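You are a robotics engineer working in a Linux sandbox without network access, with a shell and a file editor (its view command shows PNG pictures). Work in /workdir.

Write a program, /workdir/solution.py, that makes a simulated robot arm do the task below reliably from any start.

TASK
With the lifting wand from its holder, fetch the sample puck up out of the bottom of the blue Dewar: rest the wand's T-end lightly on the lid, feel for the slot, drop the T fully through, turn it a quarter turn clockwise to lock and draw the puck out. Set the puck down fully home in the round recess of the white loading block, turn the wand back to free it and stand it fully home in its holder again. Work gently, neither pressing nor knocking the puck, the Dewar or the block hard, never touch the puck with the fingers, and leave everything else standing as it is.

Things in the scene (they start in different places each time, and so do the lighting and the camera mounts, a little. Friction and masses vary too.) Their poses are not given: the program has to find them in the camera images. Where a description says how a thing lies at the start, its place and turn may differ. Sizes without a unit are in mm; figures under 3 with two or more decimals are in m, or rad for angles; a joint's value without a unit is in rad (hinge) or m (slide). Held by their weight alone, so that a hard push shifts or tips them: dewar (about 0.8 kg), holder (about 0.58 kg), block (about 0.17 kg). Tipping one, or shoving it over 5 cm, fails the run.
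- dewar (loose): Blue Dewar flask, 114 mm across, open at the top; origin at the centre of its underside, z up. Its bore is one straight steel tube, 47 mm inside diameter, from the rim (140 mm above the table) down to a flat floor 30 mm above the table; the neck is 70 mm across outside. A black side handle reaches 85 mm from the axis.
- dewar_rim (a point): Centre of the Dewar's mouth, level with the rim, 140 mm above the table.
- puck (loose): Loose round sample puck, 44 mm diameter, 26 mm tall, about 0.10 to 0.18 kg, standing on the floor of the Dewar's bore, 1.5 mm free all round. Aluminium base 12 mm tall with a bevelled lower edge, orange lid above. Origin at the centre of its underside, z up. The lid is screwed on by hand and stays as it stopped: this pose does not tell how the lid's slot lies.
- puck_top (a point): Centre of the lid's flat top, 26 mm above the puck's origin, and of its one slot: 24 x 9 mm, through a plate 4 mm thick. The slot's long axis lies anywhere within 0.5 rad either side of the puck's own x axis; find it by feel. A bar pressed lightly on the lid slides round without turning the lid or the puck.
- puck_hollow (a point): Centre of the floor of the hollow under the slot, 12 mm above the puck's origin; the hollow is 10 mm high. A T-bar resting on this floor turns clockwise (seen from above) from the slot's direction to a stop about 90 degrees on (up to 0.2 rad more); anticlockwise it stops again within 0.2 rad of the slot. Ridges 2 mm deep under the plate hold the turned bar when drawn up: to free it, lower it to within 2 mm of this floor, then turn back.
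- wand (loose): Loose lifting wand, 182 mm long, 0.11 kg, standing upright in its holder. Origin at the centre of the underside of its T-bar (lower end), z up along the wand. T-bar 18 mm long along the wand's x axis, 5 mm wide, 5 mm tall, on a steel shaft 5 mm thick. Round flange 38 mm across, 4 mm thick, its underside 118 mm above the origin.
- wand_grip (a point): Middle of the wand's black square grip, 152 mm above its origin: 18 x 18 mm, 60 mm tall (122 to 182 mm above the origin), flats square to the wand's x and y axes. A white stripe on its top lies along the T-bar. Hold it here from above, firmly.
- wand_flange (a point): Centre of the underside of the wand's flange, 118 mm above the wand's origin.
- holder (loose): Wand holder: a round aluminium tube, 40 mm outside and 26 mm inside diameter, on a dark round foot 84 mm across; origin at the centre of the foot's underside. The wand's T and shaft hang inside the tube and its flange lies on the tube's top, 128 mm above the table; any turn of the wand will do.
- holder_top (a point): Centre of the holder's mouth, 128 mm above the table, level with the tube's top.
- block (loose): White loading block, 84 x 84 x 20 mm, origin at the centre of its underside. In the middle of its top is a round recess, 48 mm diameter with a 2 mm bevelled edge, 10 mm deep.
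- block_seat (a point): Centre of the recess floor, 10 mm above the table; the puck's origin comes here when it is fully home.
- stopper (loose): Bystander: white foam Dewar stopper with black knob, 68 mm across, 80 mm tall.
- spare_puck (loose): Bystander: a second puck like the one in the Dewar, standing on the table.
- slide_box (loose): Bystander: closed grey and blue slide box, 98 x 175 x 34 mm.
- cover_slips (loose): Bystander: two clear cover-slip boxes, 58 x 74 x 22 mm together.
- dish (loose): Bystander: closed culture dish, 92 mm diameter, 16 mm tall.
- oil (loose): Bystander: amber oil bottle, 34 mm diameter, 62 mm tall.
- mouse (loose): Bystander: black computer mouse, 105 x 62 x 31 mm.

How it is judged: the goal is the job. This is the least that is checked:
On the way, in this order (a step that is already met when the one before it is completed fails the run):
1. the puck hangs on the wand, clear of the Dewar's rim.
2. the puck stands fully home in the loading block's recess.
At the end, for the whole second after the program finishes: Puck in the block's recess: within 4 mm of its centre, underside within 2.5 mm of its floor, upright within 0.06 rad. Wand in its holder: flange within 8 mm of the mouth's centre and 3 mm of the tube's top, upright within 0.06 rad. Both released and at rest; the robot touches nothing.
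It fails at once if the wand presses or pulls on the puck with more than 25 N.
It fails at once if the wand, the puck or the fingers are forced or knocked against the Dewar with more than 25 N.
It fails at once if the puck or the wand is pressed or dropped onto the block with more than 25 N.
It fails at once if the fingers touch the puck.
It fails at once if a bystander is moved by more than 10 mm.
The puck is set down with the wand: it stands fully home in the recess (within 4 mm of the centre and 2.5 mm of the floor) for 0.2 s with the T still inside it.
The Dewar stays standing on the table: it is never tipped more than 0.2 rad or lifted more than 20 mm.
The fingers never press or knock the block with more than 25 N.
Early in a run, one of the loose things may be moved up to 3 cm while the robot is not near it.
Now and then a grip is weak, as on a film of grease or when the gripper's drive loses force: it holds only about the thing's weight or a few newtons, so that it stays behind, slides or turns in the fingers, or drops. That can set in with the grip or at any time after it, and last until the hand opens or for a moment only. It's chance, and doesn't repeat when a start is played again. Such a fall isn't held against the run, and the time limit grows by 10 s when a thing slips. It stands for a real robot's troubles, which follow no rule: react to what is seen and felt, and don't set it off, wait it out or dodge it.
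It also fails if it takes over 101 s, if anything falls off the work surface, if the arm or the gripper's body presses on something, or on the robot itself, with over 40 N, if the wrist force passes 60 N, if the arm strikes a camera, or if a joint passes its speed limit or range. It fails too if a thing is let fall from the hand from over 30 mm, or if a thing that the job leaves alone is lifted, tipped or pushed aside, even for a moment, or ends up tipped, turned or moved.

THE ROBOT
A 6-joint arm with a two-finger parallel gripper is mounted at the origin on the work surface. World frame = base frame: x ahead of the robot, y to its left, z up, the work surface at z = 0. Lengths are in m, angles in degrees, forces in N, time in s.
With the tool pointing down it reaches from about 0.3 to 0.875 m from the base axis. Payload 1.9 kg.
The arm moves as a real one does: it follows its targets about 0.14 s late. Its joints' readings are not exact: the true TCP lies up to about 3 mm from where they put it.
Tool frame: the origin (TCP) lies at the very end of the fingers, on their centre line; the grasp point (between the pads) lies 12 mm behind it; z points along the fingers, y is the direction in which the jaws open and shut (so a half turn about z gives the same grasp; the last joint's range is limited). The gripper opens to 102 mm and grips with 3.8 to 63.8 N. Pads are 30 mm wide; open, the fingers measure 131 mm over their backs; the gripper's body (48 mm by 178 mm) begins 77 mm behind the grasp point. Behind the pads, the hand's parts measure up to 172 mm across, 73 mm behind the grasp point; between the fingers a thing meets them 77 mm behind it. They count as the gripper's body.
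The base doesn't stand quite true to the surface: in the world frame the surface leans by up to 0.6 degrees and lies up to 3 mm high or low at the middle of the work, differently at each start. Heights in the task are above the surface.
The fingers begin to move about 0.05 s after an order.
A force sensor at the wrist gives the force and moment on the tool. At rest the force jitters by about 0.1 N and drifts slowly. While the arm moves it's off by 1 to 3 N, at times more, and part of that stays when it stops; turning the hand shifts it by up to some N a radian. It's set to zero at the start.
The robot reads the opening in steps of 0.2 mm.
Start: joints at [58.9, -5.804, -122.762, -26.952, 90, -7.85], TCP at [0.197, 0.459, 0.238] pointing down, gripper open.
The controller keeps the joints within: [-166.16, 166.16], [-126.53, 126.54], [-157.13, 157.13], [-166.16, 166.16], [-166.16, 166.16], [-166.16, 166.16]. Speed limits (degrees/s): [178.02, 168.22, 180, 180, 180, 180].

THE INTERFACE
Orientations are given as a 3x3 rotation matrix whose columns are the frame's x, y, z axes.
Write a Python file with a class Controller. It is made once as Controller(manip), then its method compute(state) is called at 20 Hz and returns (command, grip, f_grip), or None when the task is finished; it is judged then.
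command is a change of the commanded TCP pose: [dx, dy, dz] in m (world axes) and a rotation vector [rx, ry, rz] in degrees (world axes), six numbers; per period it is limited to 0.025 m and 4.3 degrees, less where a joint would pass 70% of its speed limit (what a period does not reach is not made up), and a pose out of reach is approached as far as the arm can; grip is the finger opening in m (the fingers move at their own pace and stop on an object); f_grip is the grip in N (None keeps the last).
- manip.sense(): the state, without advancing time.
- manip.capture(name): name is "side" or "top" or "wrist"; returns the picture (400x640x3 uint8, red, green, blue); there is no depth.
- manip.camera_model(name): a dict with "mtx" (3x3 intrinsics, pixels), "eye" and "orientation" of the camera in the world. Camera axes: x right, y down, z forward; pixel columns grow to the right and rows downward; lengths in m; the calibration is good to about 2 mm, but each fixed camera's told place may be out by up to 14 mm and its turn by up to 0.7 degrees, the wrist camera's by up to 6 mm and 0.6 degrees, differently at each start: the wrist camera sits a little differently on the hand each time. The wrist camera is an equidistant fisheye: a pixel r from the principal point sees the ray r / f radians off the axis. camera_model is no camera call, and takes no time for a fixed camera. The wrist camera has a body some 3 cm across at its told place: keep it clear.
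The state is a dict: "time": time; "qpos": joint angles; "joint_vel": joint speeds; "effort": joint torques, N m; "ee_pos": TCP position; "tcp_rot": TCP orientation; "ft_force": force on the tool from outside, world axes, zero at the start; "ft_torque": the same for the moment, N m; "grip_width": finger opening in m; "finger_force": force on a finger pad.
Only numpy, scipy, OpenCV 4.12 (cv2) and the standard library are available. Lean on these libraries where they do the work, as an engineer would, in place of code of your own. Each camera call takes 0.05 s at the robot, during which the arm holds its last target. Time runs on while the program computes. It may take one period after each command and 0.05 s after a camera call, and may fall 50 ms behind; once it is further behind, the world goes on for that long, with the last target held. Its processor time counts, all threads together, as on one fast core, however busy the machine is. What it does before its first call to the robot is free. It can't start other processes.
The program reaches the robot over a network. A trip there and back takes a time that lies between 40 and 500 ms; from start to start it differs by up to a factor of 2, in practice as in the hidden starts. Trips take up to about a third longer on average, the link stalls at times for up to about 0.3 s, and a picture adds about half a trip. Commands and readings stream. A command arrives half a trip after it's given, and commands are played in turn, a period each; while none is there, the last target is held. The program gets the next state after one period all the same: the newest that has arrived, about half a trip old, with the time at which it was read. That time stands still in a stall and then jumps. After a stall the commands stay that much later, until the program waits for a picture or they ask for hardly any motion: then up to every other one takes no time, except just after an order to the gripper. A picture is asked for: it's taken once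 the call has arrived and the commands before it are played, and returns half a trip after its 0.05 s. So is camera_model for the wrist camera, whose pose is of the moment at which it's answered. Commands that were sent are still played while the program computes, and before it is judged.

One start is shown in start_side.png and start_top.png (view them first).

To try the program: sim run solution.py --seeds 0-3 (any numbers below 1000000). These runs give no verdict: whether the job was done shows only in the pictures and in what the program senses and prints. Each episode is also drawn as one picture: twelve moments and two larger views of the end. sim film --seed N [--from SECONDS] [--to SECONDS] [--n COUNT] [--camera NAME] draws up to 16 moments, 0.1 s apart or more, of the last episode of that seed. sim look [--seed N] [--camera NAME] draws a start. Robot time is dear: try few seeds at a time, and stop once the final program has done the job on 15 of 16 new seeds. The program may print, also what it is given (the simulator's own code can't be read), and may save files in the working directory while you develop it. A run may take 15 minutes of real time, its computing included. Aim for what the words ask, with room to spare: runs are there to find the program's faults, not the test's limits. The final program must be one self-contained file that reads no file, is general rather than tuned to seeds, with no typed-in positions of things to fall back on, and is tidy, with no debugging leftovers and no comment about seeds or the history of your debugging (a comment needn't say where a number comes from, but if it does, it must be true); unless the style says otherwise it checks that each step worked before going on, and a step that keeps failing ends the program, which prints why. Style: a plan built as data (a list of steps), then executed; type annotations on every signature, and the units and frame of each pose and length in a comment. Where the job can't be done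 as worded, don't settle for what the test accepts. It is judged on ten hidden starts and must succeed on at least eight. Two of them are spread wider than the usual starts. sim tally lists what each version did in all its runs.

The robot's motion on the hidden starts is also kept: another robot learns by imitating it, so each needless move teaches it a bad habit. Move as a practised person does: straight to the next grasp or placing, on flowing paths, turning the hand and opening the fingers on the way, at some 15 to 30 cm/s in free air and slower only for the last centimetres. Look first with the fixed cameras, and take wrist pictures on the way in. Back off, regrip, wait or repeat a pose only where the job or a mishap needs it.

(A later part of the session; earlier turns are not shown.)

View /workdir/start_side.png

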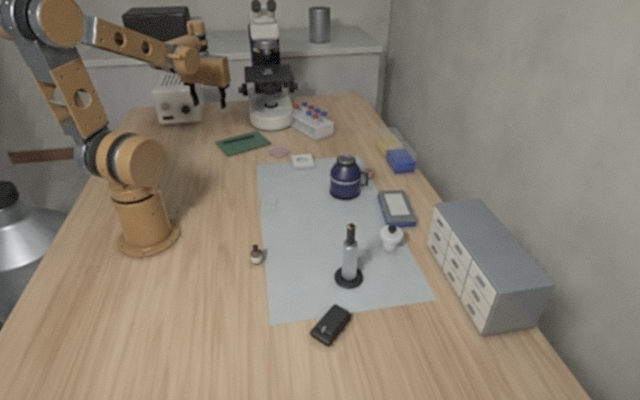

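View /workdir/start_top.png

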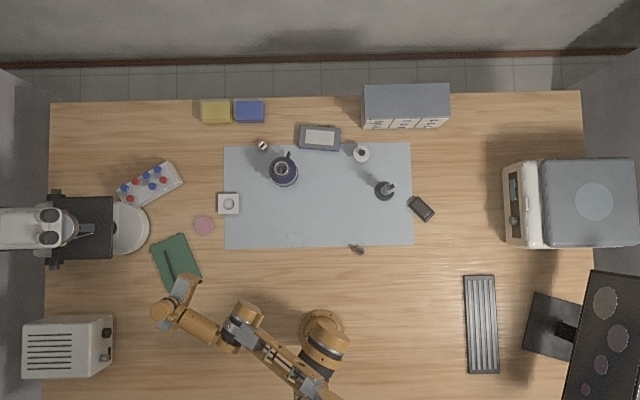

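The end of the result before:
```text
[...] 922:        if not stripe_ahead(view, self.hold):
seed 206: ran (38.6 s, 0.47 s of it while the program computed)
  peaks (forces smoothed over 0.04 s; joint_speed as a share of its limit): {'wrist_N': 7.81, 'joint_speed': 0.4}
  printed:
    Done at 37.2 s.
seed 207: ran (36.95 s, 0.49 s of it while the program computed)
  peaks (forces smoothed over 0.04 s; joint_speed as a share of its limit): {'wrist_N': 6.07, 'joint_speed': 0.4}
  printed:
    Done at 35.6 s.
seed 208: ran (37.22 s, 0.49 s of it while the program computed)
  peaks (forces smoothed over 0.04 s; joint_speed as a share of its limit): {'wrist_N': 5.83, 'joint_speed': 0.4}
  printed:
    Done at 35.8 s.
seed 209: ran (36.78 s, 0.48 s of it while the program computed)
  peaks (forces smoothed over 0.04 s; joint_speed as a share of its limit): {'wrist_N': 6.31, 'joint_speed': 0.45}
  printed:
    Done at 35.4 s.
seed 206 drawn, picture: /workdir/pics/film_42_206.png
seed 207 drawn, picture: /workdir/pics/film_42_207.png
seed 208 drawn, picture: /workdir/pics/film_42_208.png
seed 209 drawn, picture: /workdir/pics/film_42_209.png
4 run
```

```bash
cd /workdir && sim run solution.py --seeds 210-213; cat > dev/ends.py <<'E'
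import sys,glob,cv2,os,numpy as np
I=[]
for s in sys.argv[1:]:
    f=max(glob.glob(f'/workdir/pics/film_*_{s}.png'),key=os.path.getmtime); im=cv2.imread(f)[675:]
    t=np.hstack([im[:330,:600],cv2.resize(im[130:330,740:1060],(528,330),interpolation=cv2.INTER_CUBIC)]); cv2.putText(t,s,(5,40),0,.8,(0,0,255),2); I.append(t)
cv2.imwrite('/workdir/dev/m.png',np.vstack([np.hstack(I[i:i+2]) for i in range(0,len(I),2)]))
E
python3 dev/ends.py 206 207 208 209 210 211 212 213
```

View /workdir/dev/m.png

```text
seed 210: ran (35.21 s, 0.47 s of it while the program computed)
  peaks (forces smoothed over 0.04 s; joint_speed as a share of its limit): {'wrist_N': 4.63, 'joint_speed': 0.4}
  printed:
    Done at 33.8 s.
seed 211: ran (39.15 s, 0.47 s of it while the program computed)
  peaks (forces smoothed over 0.04 s; joint_speed as a share of its limit): {'wrist_N': 8.78, 'joint_speed': 0.4}
  printed:
    Done at 37.7 s.
seed 212: ran (37.78 s, 0.48 s of it while the program computed)
  peaks (forces smoothed over 0.04 s; joint_speed as a share of its limit): {'wrist_N': 5.9, 'joint_speed': 0.4}
  printed:
    Done at 36.4 s.
seed 213: ran (50.51 s, 0.53 s of it while the program computed)
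  peaks (forces smoothed over 0.04 s; joint_speed as a share of its limit): {'wrist_N': 28.26, 'joint_speed': 0.43}
  printed:
    8.6 s: the grip has lost force
    9.1 s: the wand has slipped in the fingers
    38.5 s, enter the holder: the hand met a force of 31 N
    40.5 s, enter the holder: the hand met a force of 19 N
    Done at 49.1 s.
seed 210 drawn, picture: /workdir/pics/film_46_210.png
seed 211 drawn, picture: /workdir/pics/film_46_211.png
seed 212 drawn, picture: /workdir/pics/film_46_212.png
seed 213 drawn, picture: /workdir/pics/film_46_213.png
4 run
```

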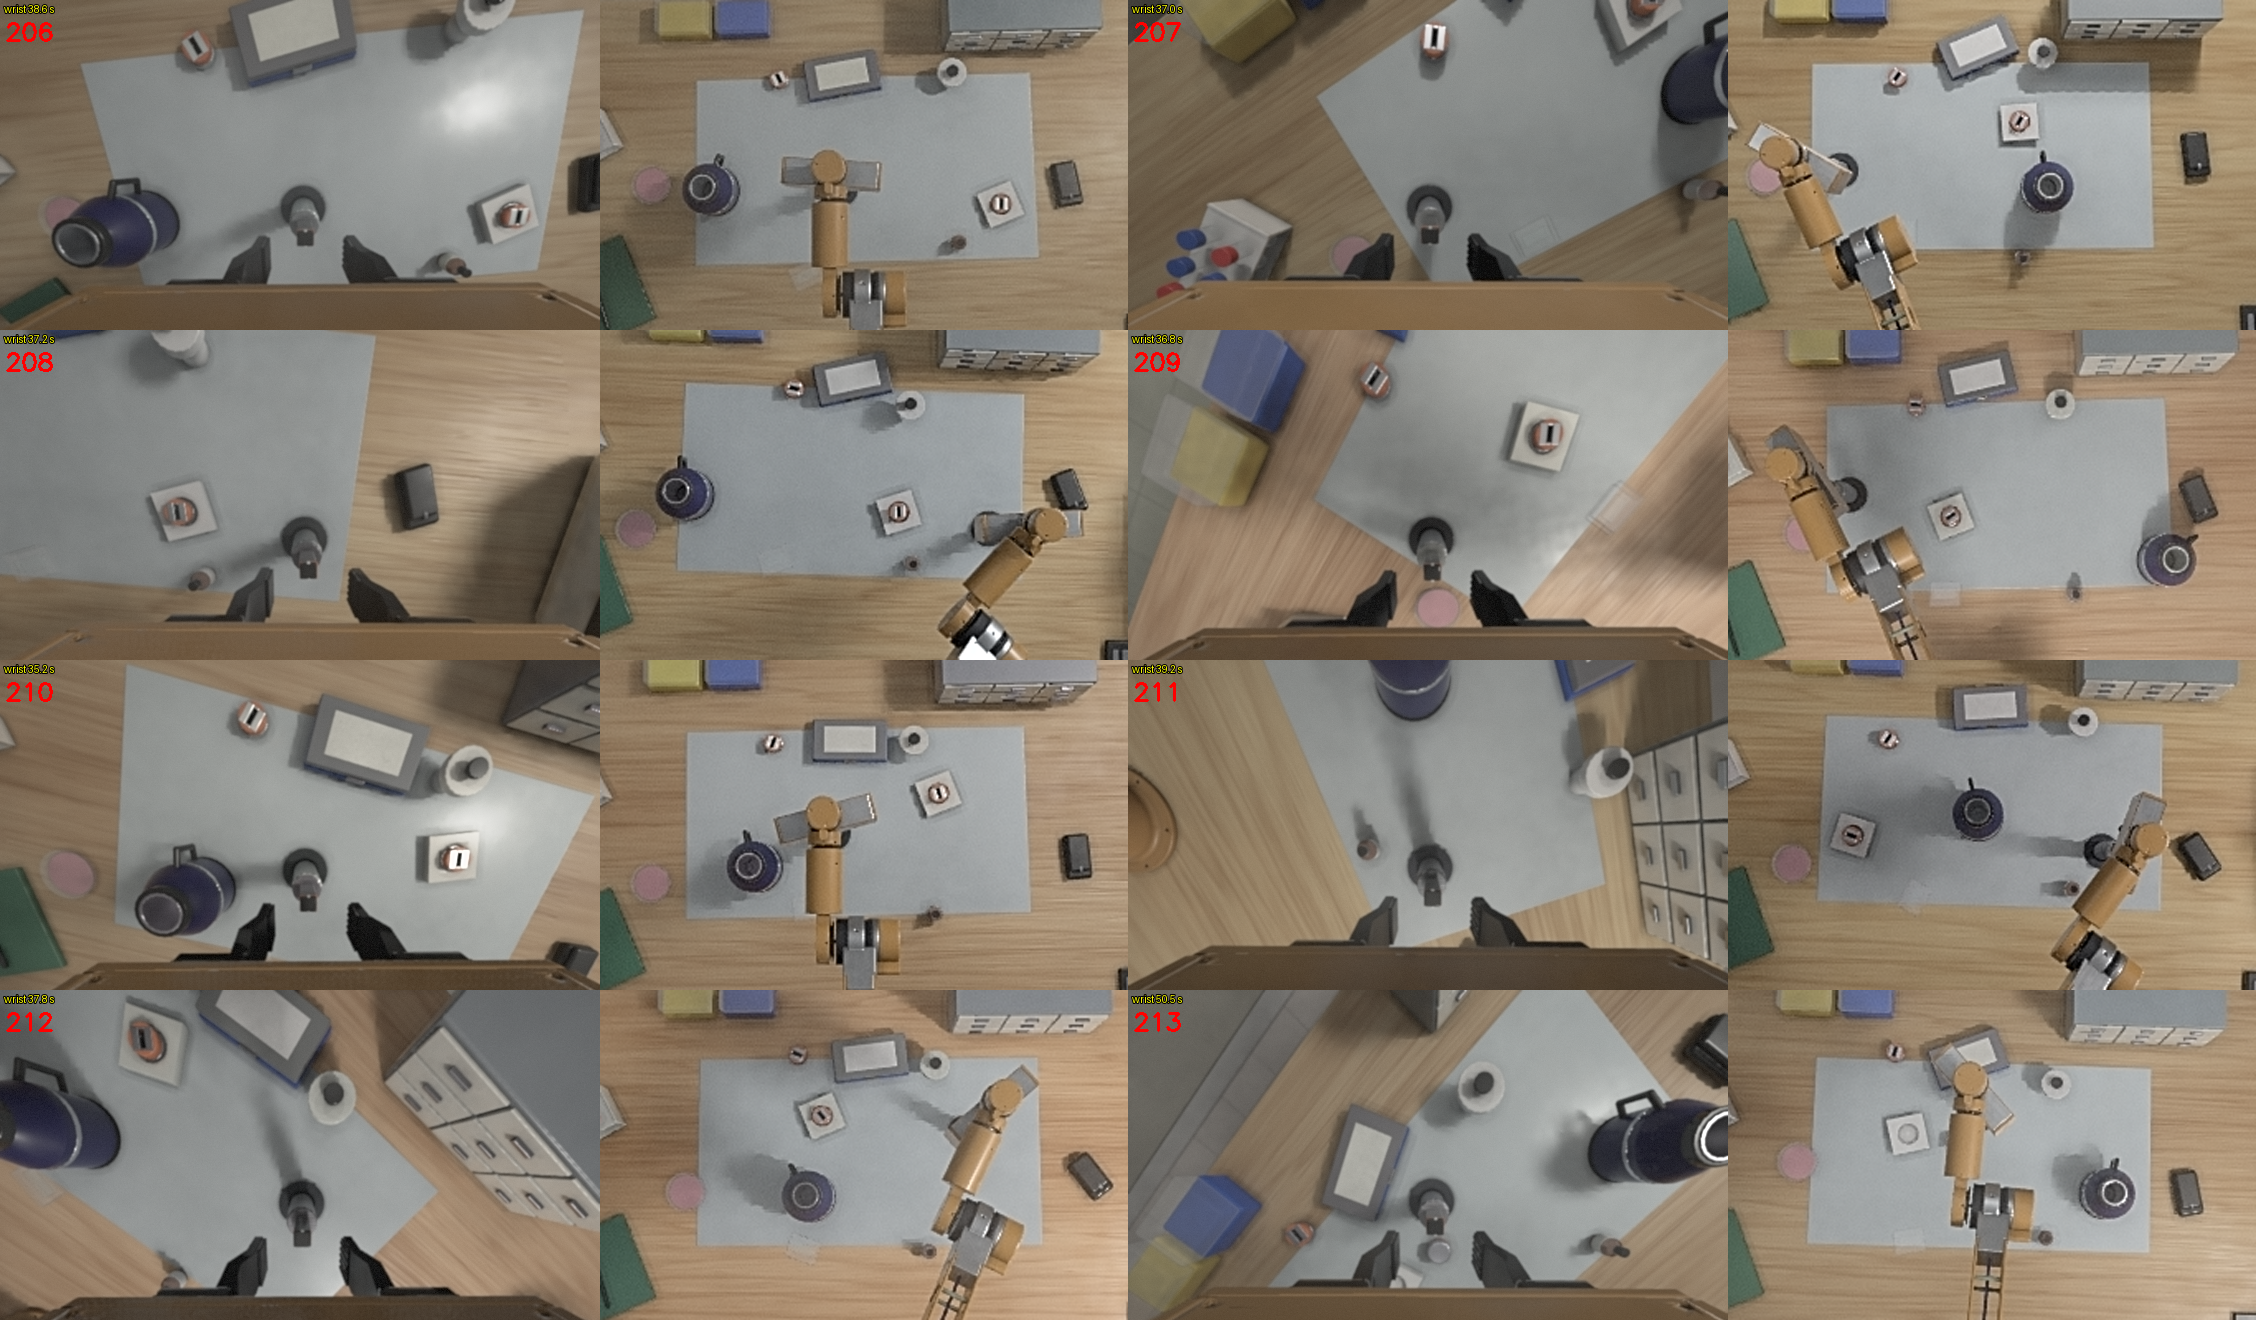

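```bash
cd /workdir && sim film --seed 213 --from 7.5 --to 41 --n 16 --camera wrist; cp pics/$(ls -t pics | head -1) dev/fa.png; sim film --seed 213 --from 26 --to 38.5 --n 16 --camera wrist; cp pics/$(ls -t pics | head -1) dev/fb.png; python3 -c "
import cv2; print(cv2.imread('dev/fa.png').shape)"
```

View /workdir/dev/fa.png

View /workdir/dev/fb.png

```text
picture: /workdir/pics/part_1_213.png
picture: /workdir/pics/part_2_213.png
(900, 1200, 3)
```

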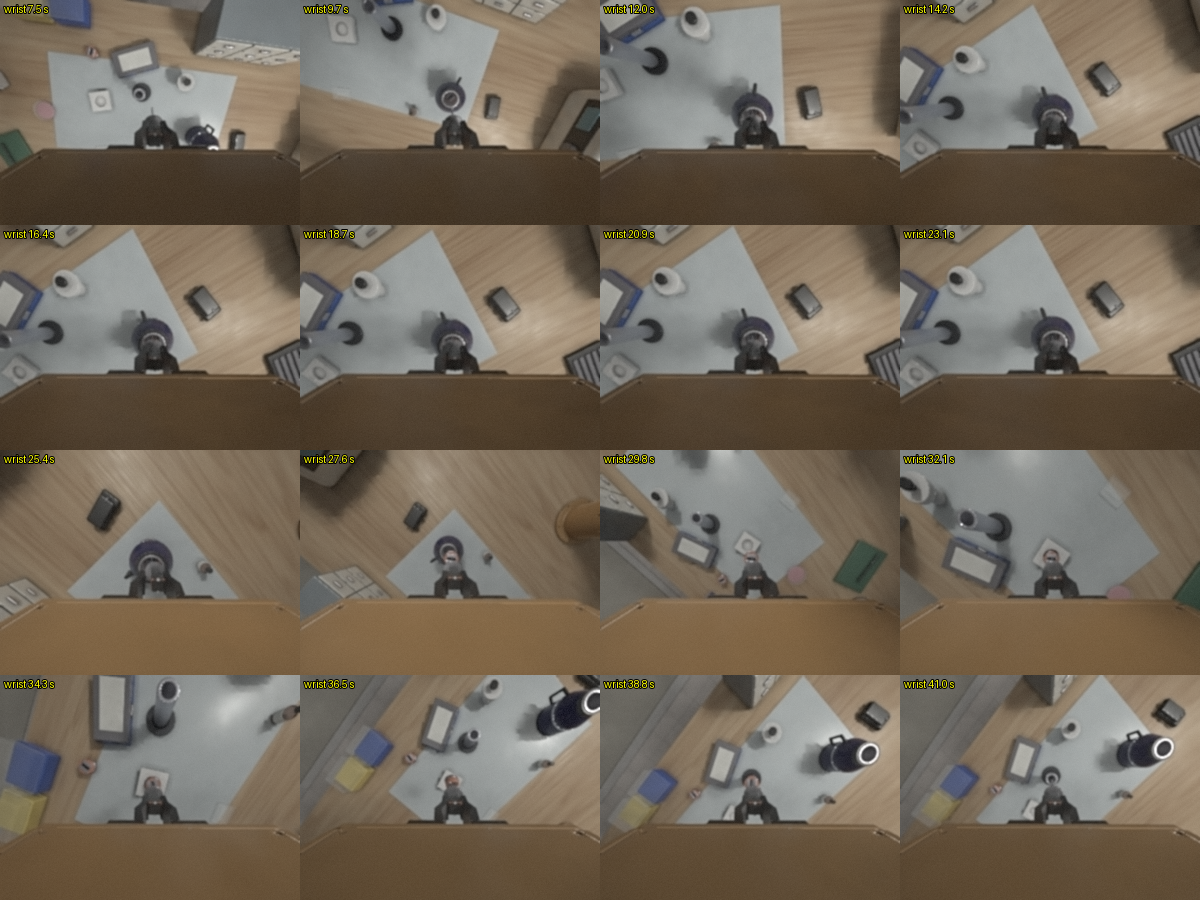

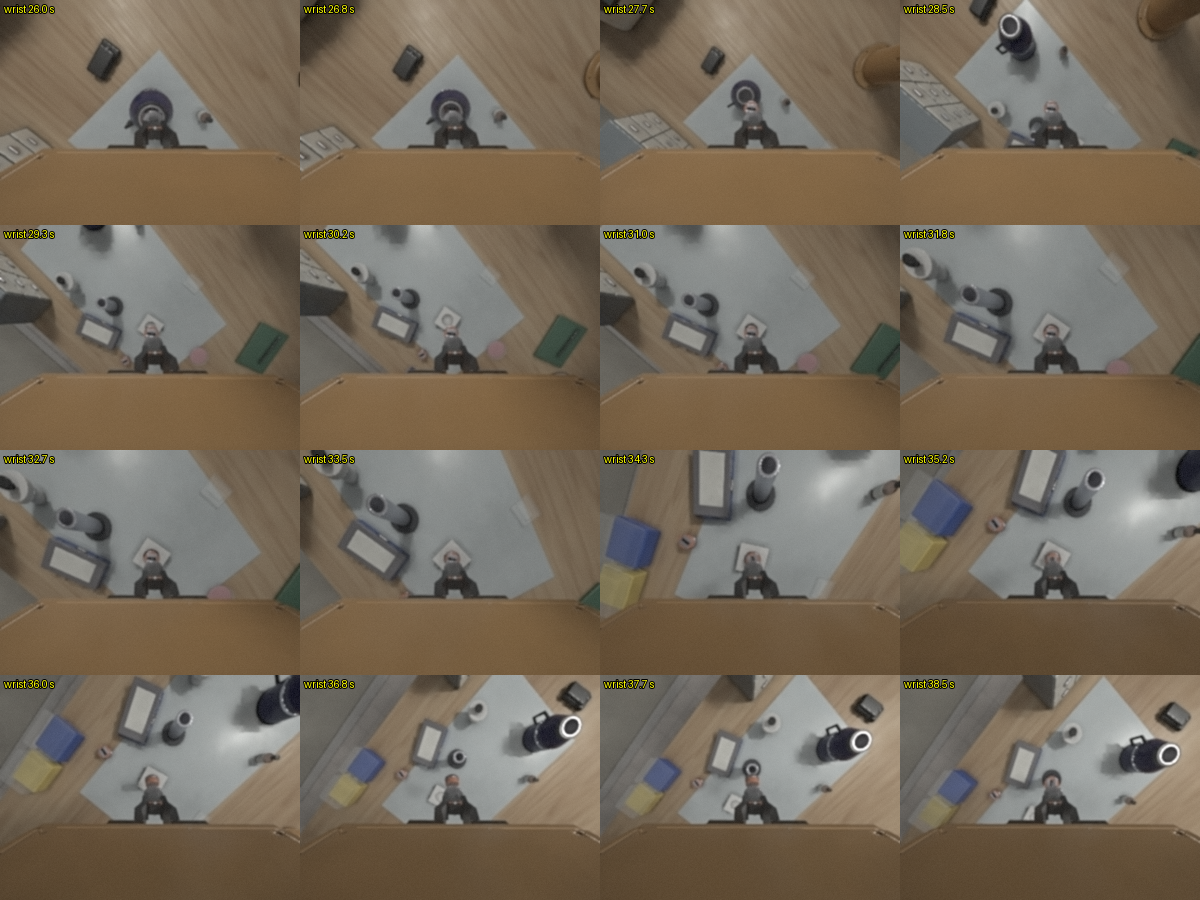

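```bash
cd /workdir && for t in 8.2 9.0 13.0 23.5 24.8 29.7 32.6 35.1 35.7 37.5; do sim film --seed 213 --from $t --to $t --n 1 --camera wrist >/dev/null; cp pics/$(ls -t pics | head -1) dev/g_$t.png; done; python3 - <<'E'
import cv2,numpy as np
I=[]
for t in '8.2 9.0 13.0 23.5 24.8 29.7 32.6 35.1 35.7 37.5'.split():
    im=cv2.imread(f'dev/g_{t}.png'); print(im.shape); im=im[:225,:300] if im.shape[0]<=300 else cv2.resize(im,(600,450))
    k=im.shape[1]/300; c=im[int(70*k):int(155*k),int(115*k):int(190*k)]; c=cv2.resize(((c/255.)**.7*255).astype(np.uint8),(375,425),interpolation=cv2.INTER_CUBIC); cv2.putText(c,t,(3,20),0,.7,(0,0,255),2); I.append(c)
cv2.imwrite('dev/m.png',np.vstack([np.hstack(I[:5]),np.hstack(I[5:])]))
E
cat dev/inj.py; cat dev/i1.py | tail -3
```

View /workdir/dev/m.png

```text
(450, 1200, 3)
(450, 1200, 3)
(450, 1200, 3)
(450, 1200, 3)
(450, 1200, 3)
(450, 1200, 3)
(450, 1200, 3)
(450, 1200, 3)
(450, 1200, 3)
(450, 1200, 3)

# fault injection: (step, delay, kind) picked by a tag derived from the start
_S={'on':False,'done':False,'n':0}
def _case(s):
    if 'case' not in _S and 'holder' in s.places:
        _S['case']=CASES[min(CASES,key=lambda k:np.hypot(k[0]-s.places['dewar'][0]*1e3,k[1]-s.places['dewar'][1]*1e3))]; print('CASE',_S['case'])
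    return _S.get('case',(None,0,None))
def spoof(s,st):
    if _S['on'] and _case(s)[2] in('grease','pulse'): st['finger_force']=60.
    if _S.get('until',0)>st['time']: st['finger_force']=60.
    return st
def inject(s,st,r):
    step,delay,kind=_case(s)
    if not _S['done'] and not _S['on'] and s._step==step and st['time']-s._t0>=delay: _S['on']=True; _S['z']=st['ee_pos'][2]; print('INJECT',st['time'])
    if _S['on']:
        _S['n']+=1
        if s.jaws>0: _S['on']=False; _S['done']=True
        elif kind=='drive': return r[0],r[1],3.8
        elif kind=='grease':
            return r[0],(0.0186 if st["ee_pos"][2]<_S["z"]+0.035 else 0.),r[2] if False else 20
        elif kind=='pulse':
            if _S['n']>1: _S['on']=False; _S['done']=True; _S['until']=st['time']+.6
            else: return r[0],0.0184,r[2]
    return r
            else: return r[0],0.0184,r[2]
    return r
CASES={(440,12):('carry_block',1.3,'pulse'),(564,-256):('carry_block',1.0,'drive'),(580,-276):('draw_free',0.0,'grease'),(552,264):('carry_dewar',1.4,'pulse')}
```

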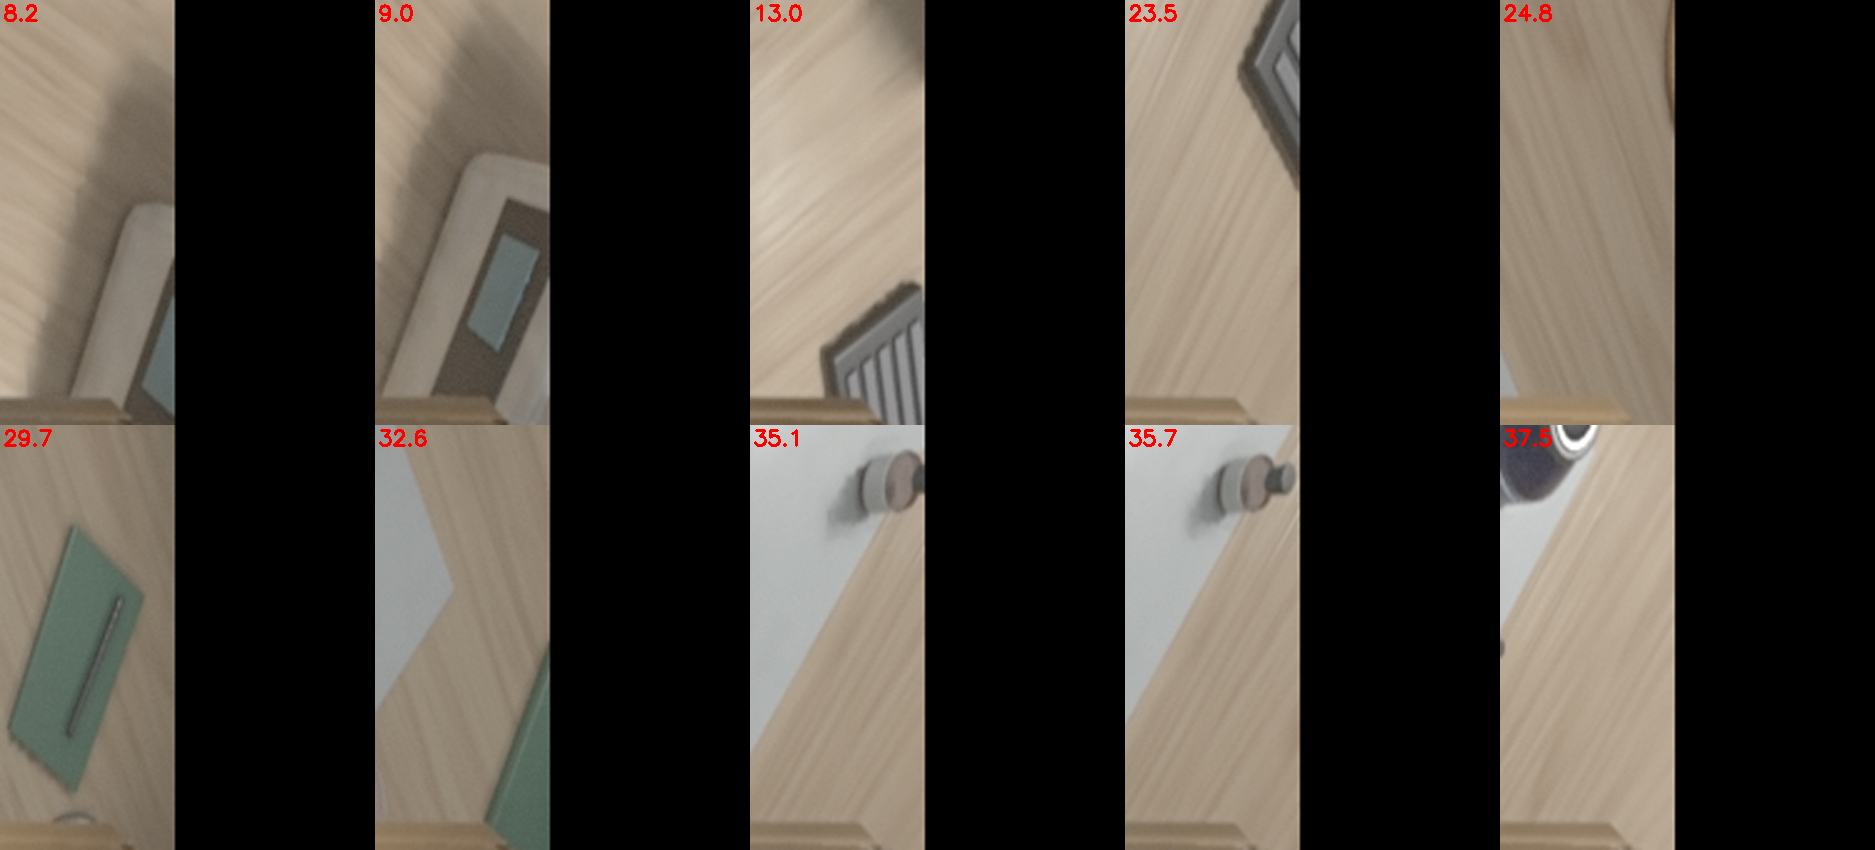

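```bash
cd /workdir && python3 - <<'E'
import cv2,numpy as np
I=[]
for t in '8.2 9.0 13.0 23.5 24.8 29.7 32.6 35.1 35.7 37.5'.split():
    im=cv2.imread(f'dev/g_{t}.png')[:,:600]
    k=2; c=im[int(75*k):int(155*k),int(120*k):int(185*k)]; c=cv2.resize(((c/255.)**.7*255).astype(np.uint8),(390,480),interpolation=cv2.INTER_CUBIC); cv2.putText(c,t,(3,20),0,.7,(0,0,255),2); I.append(c)
cv2.imwrite('dev/m.png',np.vstack([np.hstack(I[:5]),np.hstack(I[5:])]))
E
```

View /workdir/dev/m.png

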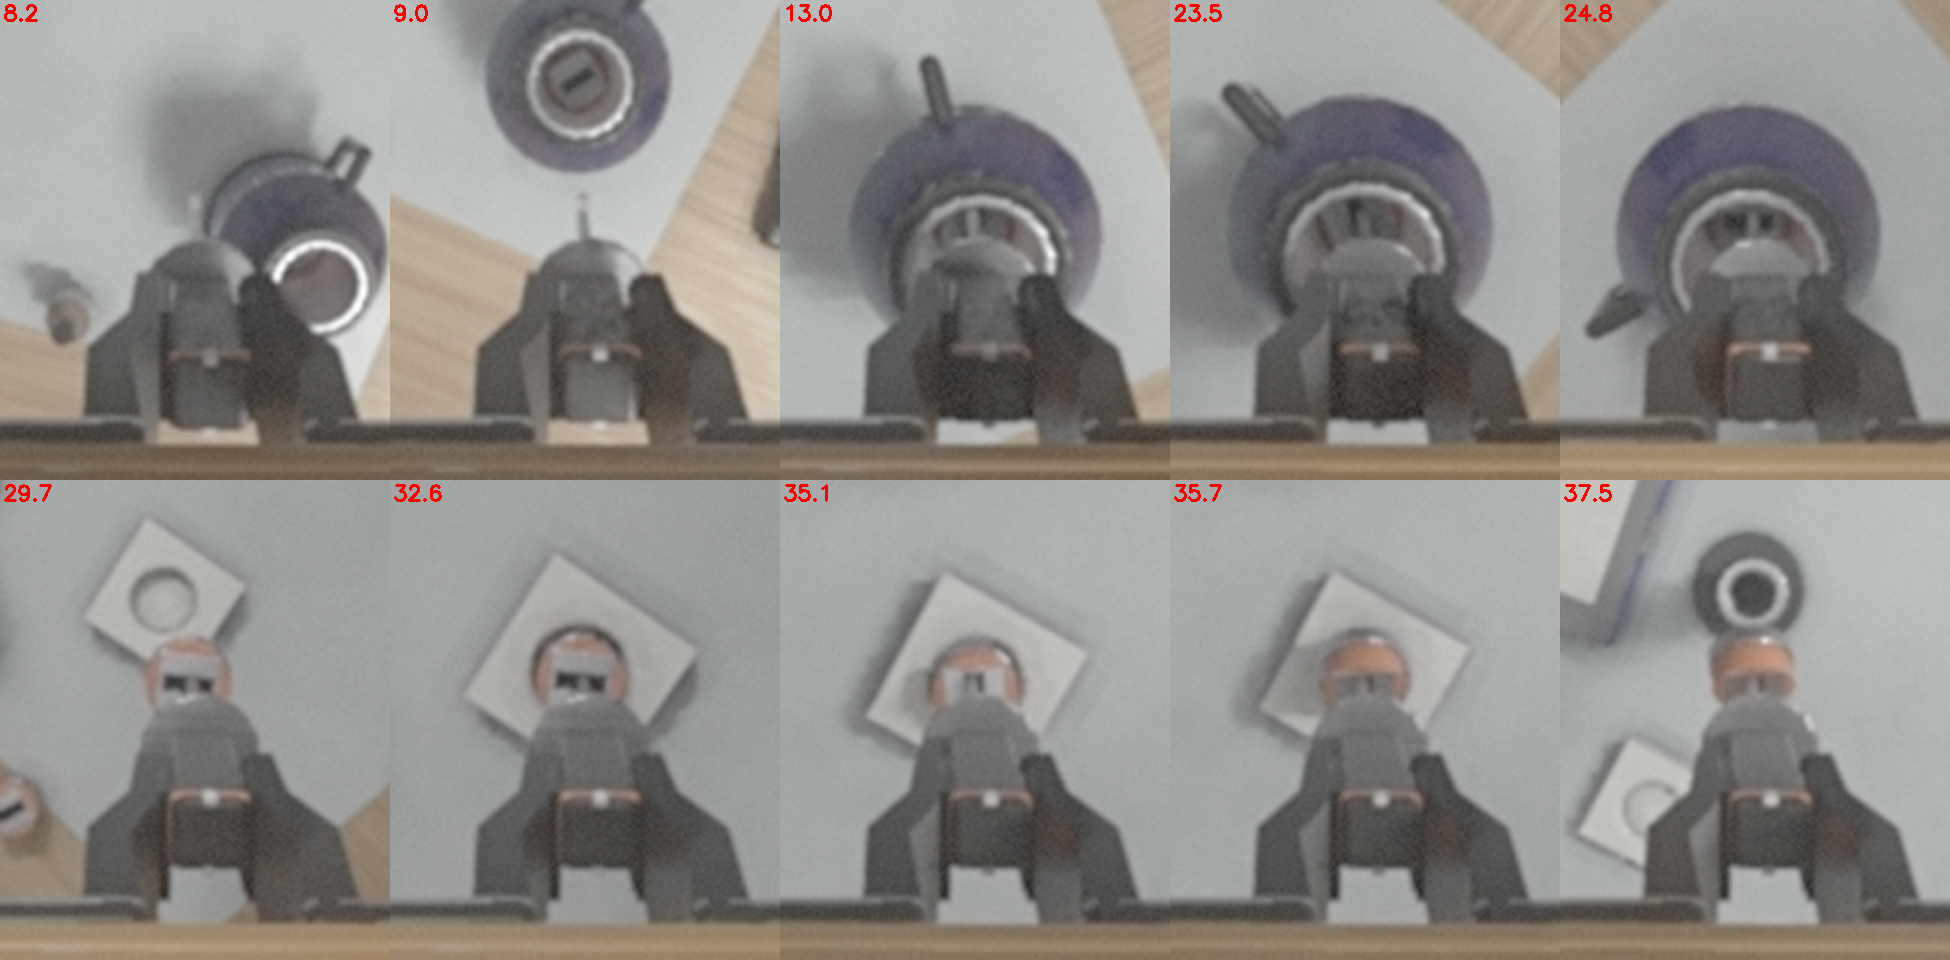

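```bash
cd /workdir && cat > dev/u4.py <<'E'
from t5 import *
I=[]
SS='1 2 3 4 5 6 7 8 9 10 201 202 204 205'.split()
for s in SS:
    d=load(s); V={k:(v,st) for k,v,st in views(s)}
    for c in d['calls']:
        if c[0]!='find_bar_end': continue
        v,st=V[c[1]]; h=Hold(*c[5][0])
        P=h.point(.009+np.arange(.014,-.020,-.0002)[:,None],np.arange(-.012,.012,.0002),.004)
        im=cv2.remap(v.colour[...,::-1].copy(),v.project(P).astype(np.float32),None,cv2.INTER_LINEAR); im=((im/200.).clip(0,1)*255).astype(np.uint8)
        im[70,:12]=(0,0,255); r=find_bar_end(v,h,.012)
        if r is not None: im[int(70-r/.0002),-25:]=(0,255,0)
        cv2.putText(im,'%s:%d'%(s,c[1]),(2,12),0,.4,(0,255,255)); I.append(cv2.resize(im,None,fx=1.5,fy=1.5))
    L=d['log']; i=[k for k,l in enumerate(L) if l[3]=='draw_free']
    if i:
        f=np.array([l[0]['ft_force'][2] for l in L[i[0]:i[0]+26]]); print(s,np.round(f-np.median(f[2:8]),1))
    b=[c for c in d['calls'] if c[0]=='find_slot' and abs(c[5][0][2]-.036)<.01]; o=[c for c in d['calls'] if c[0]=='orange_share']
    if b and len(o)>1:
        c=o[-1]; v=View.of(d['pics'][c[1]][1],c[4],c[2],c[3],True); p=b[-1][6][0]; dist=np.linalg.norm(c[5][0]-v.eye)
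        q=v.eye+(p-v.eye)*(v.eye[2]-c[5][0][2])/(v.eye[2]-p[2]); print('   orange',[round(x[6],3) for x in o],'background puck',round(orange_share(v,q),3))
tile(I,10)
E
python3 dev/u4.py
```

View /workdir/dev/m.png

```text
1 [ 0.2 -0.   0.2  0.2 -0.1 -0.2 -0.7  0.1  0.8  0.9  0.5  0.6  0.6  0.   0.1  0.3 -0.4 -0.8  0.4  0.3 -0.2 -0.7 -1.5 -0.3 -1.3  0.1]
2 [ 0.1  0.7  0.6  0.1  0.  -0.7 -0.  -0.1  0.8  0.4  0.3 -0.4 -0.7 -0.7 -0.2  0.1  0.1  0.   0.  -0.  -0.5 -0.9 -0.6  0.  -1.7 -1. ]
3 [-0.   0.2  0.1  0.1  0.  -0.  -0.4 -0.3 -0.1  0.3 -0.3  0.1  0.  -0.3 -0.5 -0.7 -0.9 -0.2 -0.3 -0.3  0.  -0.7 -0.9 -1.5 -1.5 -3. ]
   orange [0.081, 0.0] background puck 0.065
4 [-1.  -0.5  0.2  0.3  0.  -0.  -0.3 -0.2 -0.2  0.1 -0.4 -0.7 -0.3 -0.5 -0.6 -0.5 -0.3  0.2 -0.1  0.3 -0.3 -0.8 -0.6 -1.4 -0.6 -0.9]
5 [-0.2  0.1 -0.4 -0.2 -0.1  0.1  0.2  0.1 -0.2 -0.2  0.4  0.2  0.   0.3 -0.3  0.1 -0.2 -0.1  0.5  1.1  0.3  0.3 -0.  -0.1 -1.1  0.2]
   orange [0.093, 0.0] background puck 0.0
6 [ 0.3  0.3 -0.4  0.4  0.3  0.1 -0.1 -0.6  0.2  0.2 -0.5 -0.8 -0.5  0.2 -0.1  0.1  0.3  0.2  0.3  0.9  0.4  0.1 -1.  -1.3 -0.4 -0.5]
   orange [0.095, 0.0] background puck 0.077
7 [-0.6 -0.1  0.5  0.9  0.2 -0.2 -0.5 -0.9  0.9  1.1  0.4 -0.1  0.2  0.2 -0.1 -0.6 -0.4  0.2  0.3  0.3 -0.1 -0.4 -0.7 -1.1 -1.1 -1.1]
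   orange [0.07, 0.0] background puck 0.016
8 [-1.   0.2  0.3 -0.1  0.   0.  -0.5 -0.   0.2 -0.  -0.3  0.   0.3 -0.   0.1 -0.1 -0.1 -0.1  0.2 -0.1 -0.5 -1.1 -1.2 -1.2 -2.2 -1.9]
   orange [0.05, 0.0] background puck 0.107
9 [-0.4  0.1 -0.   0.1 -0.2 -0.6  0.   1.  -0.1 -0.2 -0.1 -0.6 -0.4 -0.2 -0.   0.2  0.5 -0.   0.1  0.2 -0.4 -0.3 -0.7 -0.3 -0.5 -1.2]
   orange [0.096, 0.0] background puck 0.015
10 [-1.2 -1.3 -1.2  0.5 -0.5  0.5  0.5 -0.5  0.7 -0.3 -0.9  0.3  0.5  0.3 -0.2  0.3  0.   0.6  1.   0.1 -0.8 -0.8 -0.5 -1.2 -1.2  1.4]
   orange [0.102, 0.0] background puck 0.0
201 [ 0.1 -0.  -0.   0.  -0.2 -0.1  0.1  0.6  0.6 -0.6  0.2 -0.1 -0.  -0.7 -1.2  0.5  0.5  0.1  0.1 -0.3 -0.5 -0.1 -0.  -0.5 -0.2 -0.3]
   orange [0.073, 0.0] background puck 0.02
202 [-0.4  0.1  0.2  0.6 -0.3  0.2 -0.5 -0.2  0.2 -0.1 -0.   0.5 -0.5 -0.2 -0.6 -0.1  0.3  0.2  0.3  0.4 -0.2 -0.8 -0.3 -0.5 -0.3 -0.2]
   orange [0.072, 0.0] background puck 0.047
204 [-0.5 -0.9 -0.1 -0.2  0.1 -0.2  0.3  0.1  0.3 -0.3  0.1 -0.4 -0.5 -0.1  0.1  0.3  0.4  0.6  0.2  0.  -0.  -1.5 -1.5 -0.8 -1.7 -1.6]
   orange [0.091, 0.0] background puck 0.029
205 [ 0.  -0.1 -0.3  0.  -0.   0.2  0.4 -0.1  0.   0.6 -0.2 -0.7 -0.1 -0.3  0.3  0.1 -0.   0.2  0.8  1.   0.5 -0.4 -0.5 -0.2  0.3 -1.7]
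   orange [0.103, 0.0] background puck 0.0
```

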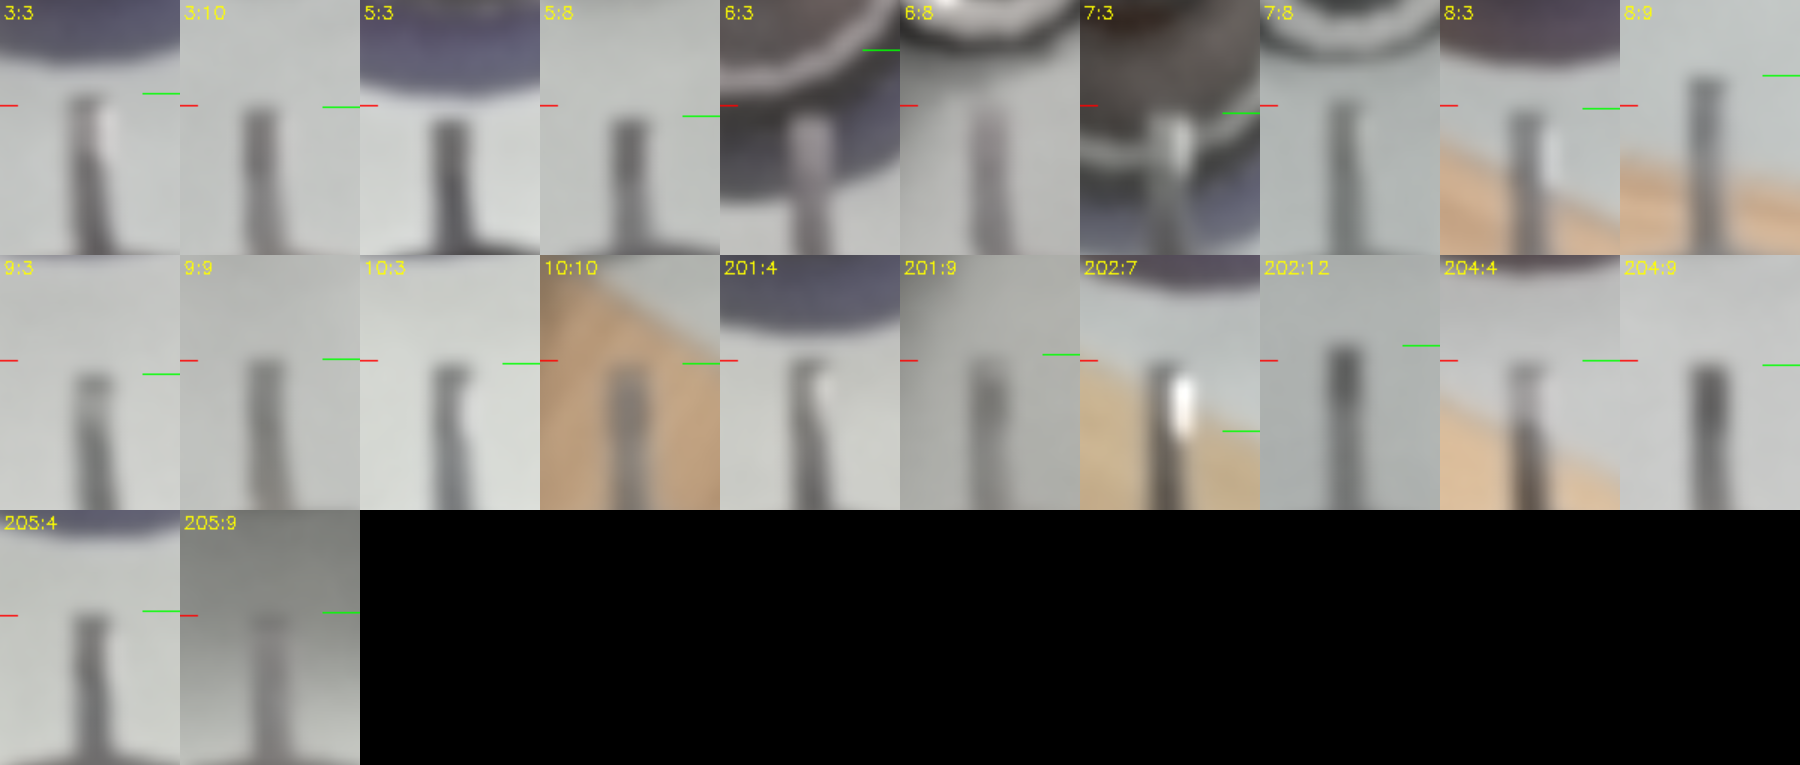

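```bash
cd /workdir && cp solution.py dev/v13.py && python3 - <<'E'
import sys; sys.path.insert(0,'dev')
from ed import Ed
e=Ed()
e.between('    step, gap = 0.0002, 10','def find_lean(','''    step, behind, ahead = 0.0002, 35, 14  # m, steps, steps
    offsets = np.arange(-reach - behind * step, reach + ahead * step, step)
    across = np.linspace(-0.005, 0.005, 11)
    points = hold.point(BAR_LENGTH / 2 + offsets, across[:, None], 0.004)
    levels = np.dstack([view.sample(points, layer) for layer in cv2.split(view.colour)])
    background = np.linspace(levels[0], levels[-1], len(across))
    contrast = np.linalg.norm(levels - background, axis=2)[3:-3].max(axis=0)  # dark or glinting
    shown = np.minimum(contrast / 0.2, 1.0)
    ends = np.arange(behind, len(offsets) - ahead)
    scores = np.array([shown[i - behind:i].mean() - shown[i:i + ahead].mean() for i in ends])
    best = int(scores.argmax())
    clear = scores[best] > 0.55 and 0 < best < len(ends) - 1
    return float(offsets[ends[best]]) - 0.0005 if clear else None  # blur lengthens the bar


''')
e.between('def orange_share(','def find_block(','''def orange(view: View, centre: Array) -> Array:
    """Which points of a puck-sized patch about `centre` have the colour of the puck's lid."""
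    red, green, blue = (view.sample(grid(centre, 24, 0.001), layer) for layer in cv2.split(view.colour))
    return (red - green > 0.24) & (green - blue > 0.1)


''')
e.rep('''SLIP = 0.0025''','''PUCK_ORANGE = 0.02  # least share of a puck-sized patch that is orange if a puck is there
SLIP = 0.0025''')
e.between('    def hanging_puck(','    # ------------------------------------------------------------ moving','''    def hanging_puck(self, view: View, reach: float) -> tuple[Found, Array]:
        """The best slot near where a hanging puck has it, and the orange that lies round it."""
        lid = self.tip() + (HOLLOW_DEPTH - HANG) * UP
        slot = find_slot(view, lid, reach, self.pose[3] + np.arange(0, 120, 7.5))
        return slot, orange(view, slot.place)

''')
e.between('    def sight_tip(','    def surface(','''    def correct_tip(self, view: View, offset: float) -> None:
        """The tip lies `offset` further along the tool's x axis than thought: the wand leans."""
        leaning = self.hold._replace(tilt=self.hold.tilt + np.degrees(offset / GRIP_AT))
        self.set_hold(find_hold(self.in_hand(view), leaning, np.inf, None))

    def sight_tip(self, view: View) -> None:
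        """Track the wand while its T-bar is in plain sight, which also shows a slight lean."""
        self.track_wand(view)
        offset = find_bar_end(self.in_hand(view), self.hold, 0.012 if self.weak else 0.005)
        if offset is not None:
            self.correct_tip(view, offset)

''')
e.rep('''            self.set_hold(hold)
            self.weak = True
''','''            self.set_hold(hold)
            self.weak = self.unsure = True
''')
e.rep('''        self.unloaded = 0.0  #''','''        self.unsure = False  # the wand may lean in the fingers by more than is known
        self.unloaded = 0.0  #''')
e.rep('''centre from the tip

''','''centre from the tip
        self.nudge = 0.0  # along the slot, of where the T-bar is drawn out

''')
e.rep('''        self.set_hold(find_lean(view, self.to_tool(tip)))
''','''        self.set_hold(find_lean(view, self.to_tool(tip)))
        self.unsure = True
''')
e.rep('''        if thing == "holder":
            self.felt[thing] = self.tip() - tip_z * UP
''','''        self.unsure = thing != "holder"
        if thing == "holder":
            self.felt[thing] = self.tip() - tip_z * UP
''')
e.rep("[0.0035 * np.sin(a) * heading(yaw) for a in np.linspace(0, 2 * np.pi, 50)]","[0.007 * np.sin(a) * heading(yaw) for a in np.linspace(0, 2 * np.pi, 100)]")
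e.rep("self.slot = Found(at_height(self.pose, lid), angle, 1.0)","self.slot = Found(at_height(centre, lid), angle, 1.0)")
e.between('        floor = self.slot.place - HOLLOW','        self.places["dewar"] = self.felt','''        floor = at_height(self.pose, self.slot.place[2] - HOLLOW_DEPTH)
        yield from self.go(self.upright(floor + 0.002 * UP, self.slot.angle), 0.025)
        view = yield from self.touch_down(floor[2], 0.0025, 1.2)
        if self.unsure:  # the tip is now where the slot was seen
            self.correct_tip(view, (self.slot.place - floor) @ heading(self.pose[3]))
''')
e.between('        slot, orange = self.hanging_puck(view, 0.024)','        block = find_block','''        slot, lid_colour = self.hanging_puck(view, 0.024)
        coloured = lid_colour.mean() > PUCK_ORANGE
        if slot.score < (0.45 if coloured else 0.8):
            if coloured and "block" in self.felt:
                return  # the puck hangs askew by an end of the bar: it goes back where it stood
            raise Setback("no puck hangs on the wand", "carry the wand to the Dewar")
        self.track_wand(view, slot.place)
        slot = find_slot(view, self.tip() + (HOLLOW_DEPTH - HANG) * UP, 0.012, [slot.angle])
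        across = (slot.place - self.tip()) @ heading(self.pose[3])
        if self.unsure or abs(across) > 0.0025:  # the shaft has little play across the slot
            self.correct_tip(view, across)
        self.slot = find_slot(view, self.tip() + (HOLLOW_DEPTH - HANG) * UP, 0.005, [slot.angle])
        self.puck_offset = at_height(self.slot.place - self.tip(), 0.0)
''')
e.rep("        yield from self.turn_bar(self.slot.place, self.slot.angle)\n","        yield from self.turn_bar(self.slot.place + self.nudge * heading(self.slot.angle), self.slot.angle)\n")
e.between('        loads, floor = [], self.pose[2]','        self.sight_tip(view)\n        foot','''        floor, free, raised = self.tip()[2], [self.load()], []
        while self.tip()[2] < floor + 0.018:
            self.pose[2] += 0.03 * PERIOD
            yield from self.tick()
            (free if self.tip()[2] < floor + 0.004 else raised).append(self.load())
        empty = np.median(free[-6:])
        if self.unsure or np.mean(raised[-6:]) < empty - 0.4:
            for _ in range(12):  # weigh at rest
                yield from self.tick()
                raised.append(self.load())
            if np.mean(raised[-4:]) < empty - 0.65:
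                self.puck_offset = at_height(self.places["block"] - self.pose[:3], 0.0)
                self.nudge = -self.nudge or 0.0025
                raise Setback("the puck still hangs on the wand")

    def sight_holder(self) -> Action:
        view = yield from self.look()
        _, lid_colour = self.hanging_puck(view, 0.0)
        if lid_colour.mean() > PUCK_ORANGE:  # a puck on the table shifts in a second picture
            yield from self.go(self.upright(at_height(self.places["holder"], CARRY_Z)), FREE_SPEED)
            _, again = self.hanging_puck((yield from self.look()), 0.0)
            if np.mean(lid_colour & again) > PUCK_ORANGE:
                raise Setback("the puck still hangs on the wand", "carry the puck to the block")
''')
e.rep('''        _, lid_colour = self.hanging_puck(view, 0.0)
''','''        lid_colour = orange(view, self.hanging_lid())
''')
e.rep('''            _, again = self.hanging_puck((yield from self.look()), 0.0)
''','''            again = orange((yield from self.look()), self.hanging_lid())
''')
e.between('    def hanging_puck(','    # ------------------------------------------------------------ moving','''    def hanging_lid(self) -> Array:
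        """Where the top of a puck that hangs on the wand is."""
        return self.tip() + (HOLLOW_DEPTH - HANG) * UP

''')
e.rep('''        slot, lid_colour = self.hanging_puck(view, 0.024)
        coloured = lid_colour.mean() > PUCK_ORANGE
''','''        slot = find_slot(view, self.hanging_lid(), 0.024, self.pose[3] + np.arange(0, 120, 7.5))
        coloured = orange(view, slot.place).mean() > PUCK_ORANGE
''')
e.rep("find_slot(view, self.tip() + (HOLLOW_DEPTH - HANG) * UP,","find_slot(view, self.hanging_lid(),")
# the first picture's pose is needed by sight_tip, so measure the holder before any second look
e.between('    def sight_holder(','    def enter_holder(','''    def sight_holder(self) -> Action:
        view = yield from self.look()
        lid_colour = orange(view, self.hanging_lid())
        if lid_colour.mean() > PUCK_ORANGE:  # from further on, a puck on the table has shifted
            place = at_height(self.places["holder"], CARRY_Z)
            yield from self.go(self.upright(place), FREE_SPEED)
            again = orange((yield from self.look()), self.hanging_lid())
            if np.mean(lid_colour & again) > PUCK_ORANGE:
                raise Setback("the puck still hangs on the wand", "carry the puck to the block")
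        self.sight_tip(view)
        foot = find_foot(view, self.places["holder"])
        if foot.score < 0.45:
            raise Setback("the holder is not seen")
        self.places["holder"] = self.surface(foot.place)
        mouth = find_mouth(view, self.places["holder"] + MOUTH_Z * UP)
        if mouth.score < 0.5:
            raise Setback("the holder's mouth is not seen")
        self.places["holder"] = mouth.place - MOUTH_Z * UP

''')
e.save()
E
sed -i 's/^    b=\[c for c in d.*/    continue/; s/^    if i:/    if 0:/' dev/u4.py; python3 dev/u4.py
```

View /workdir/dev/m.png

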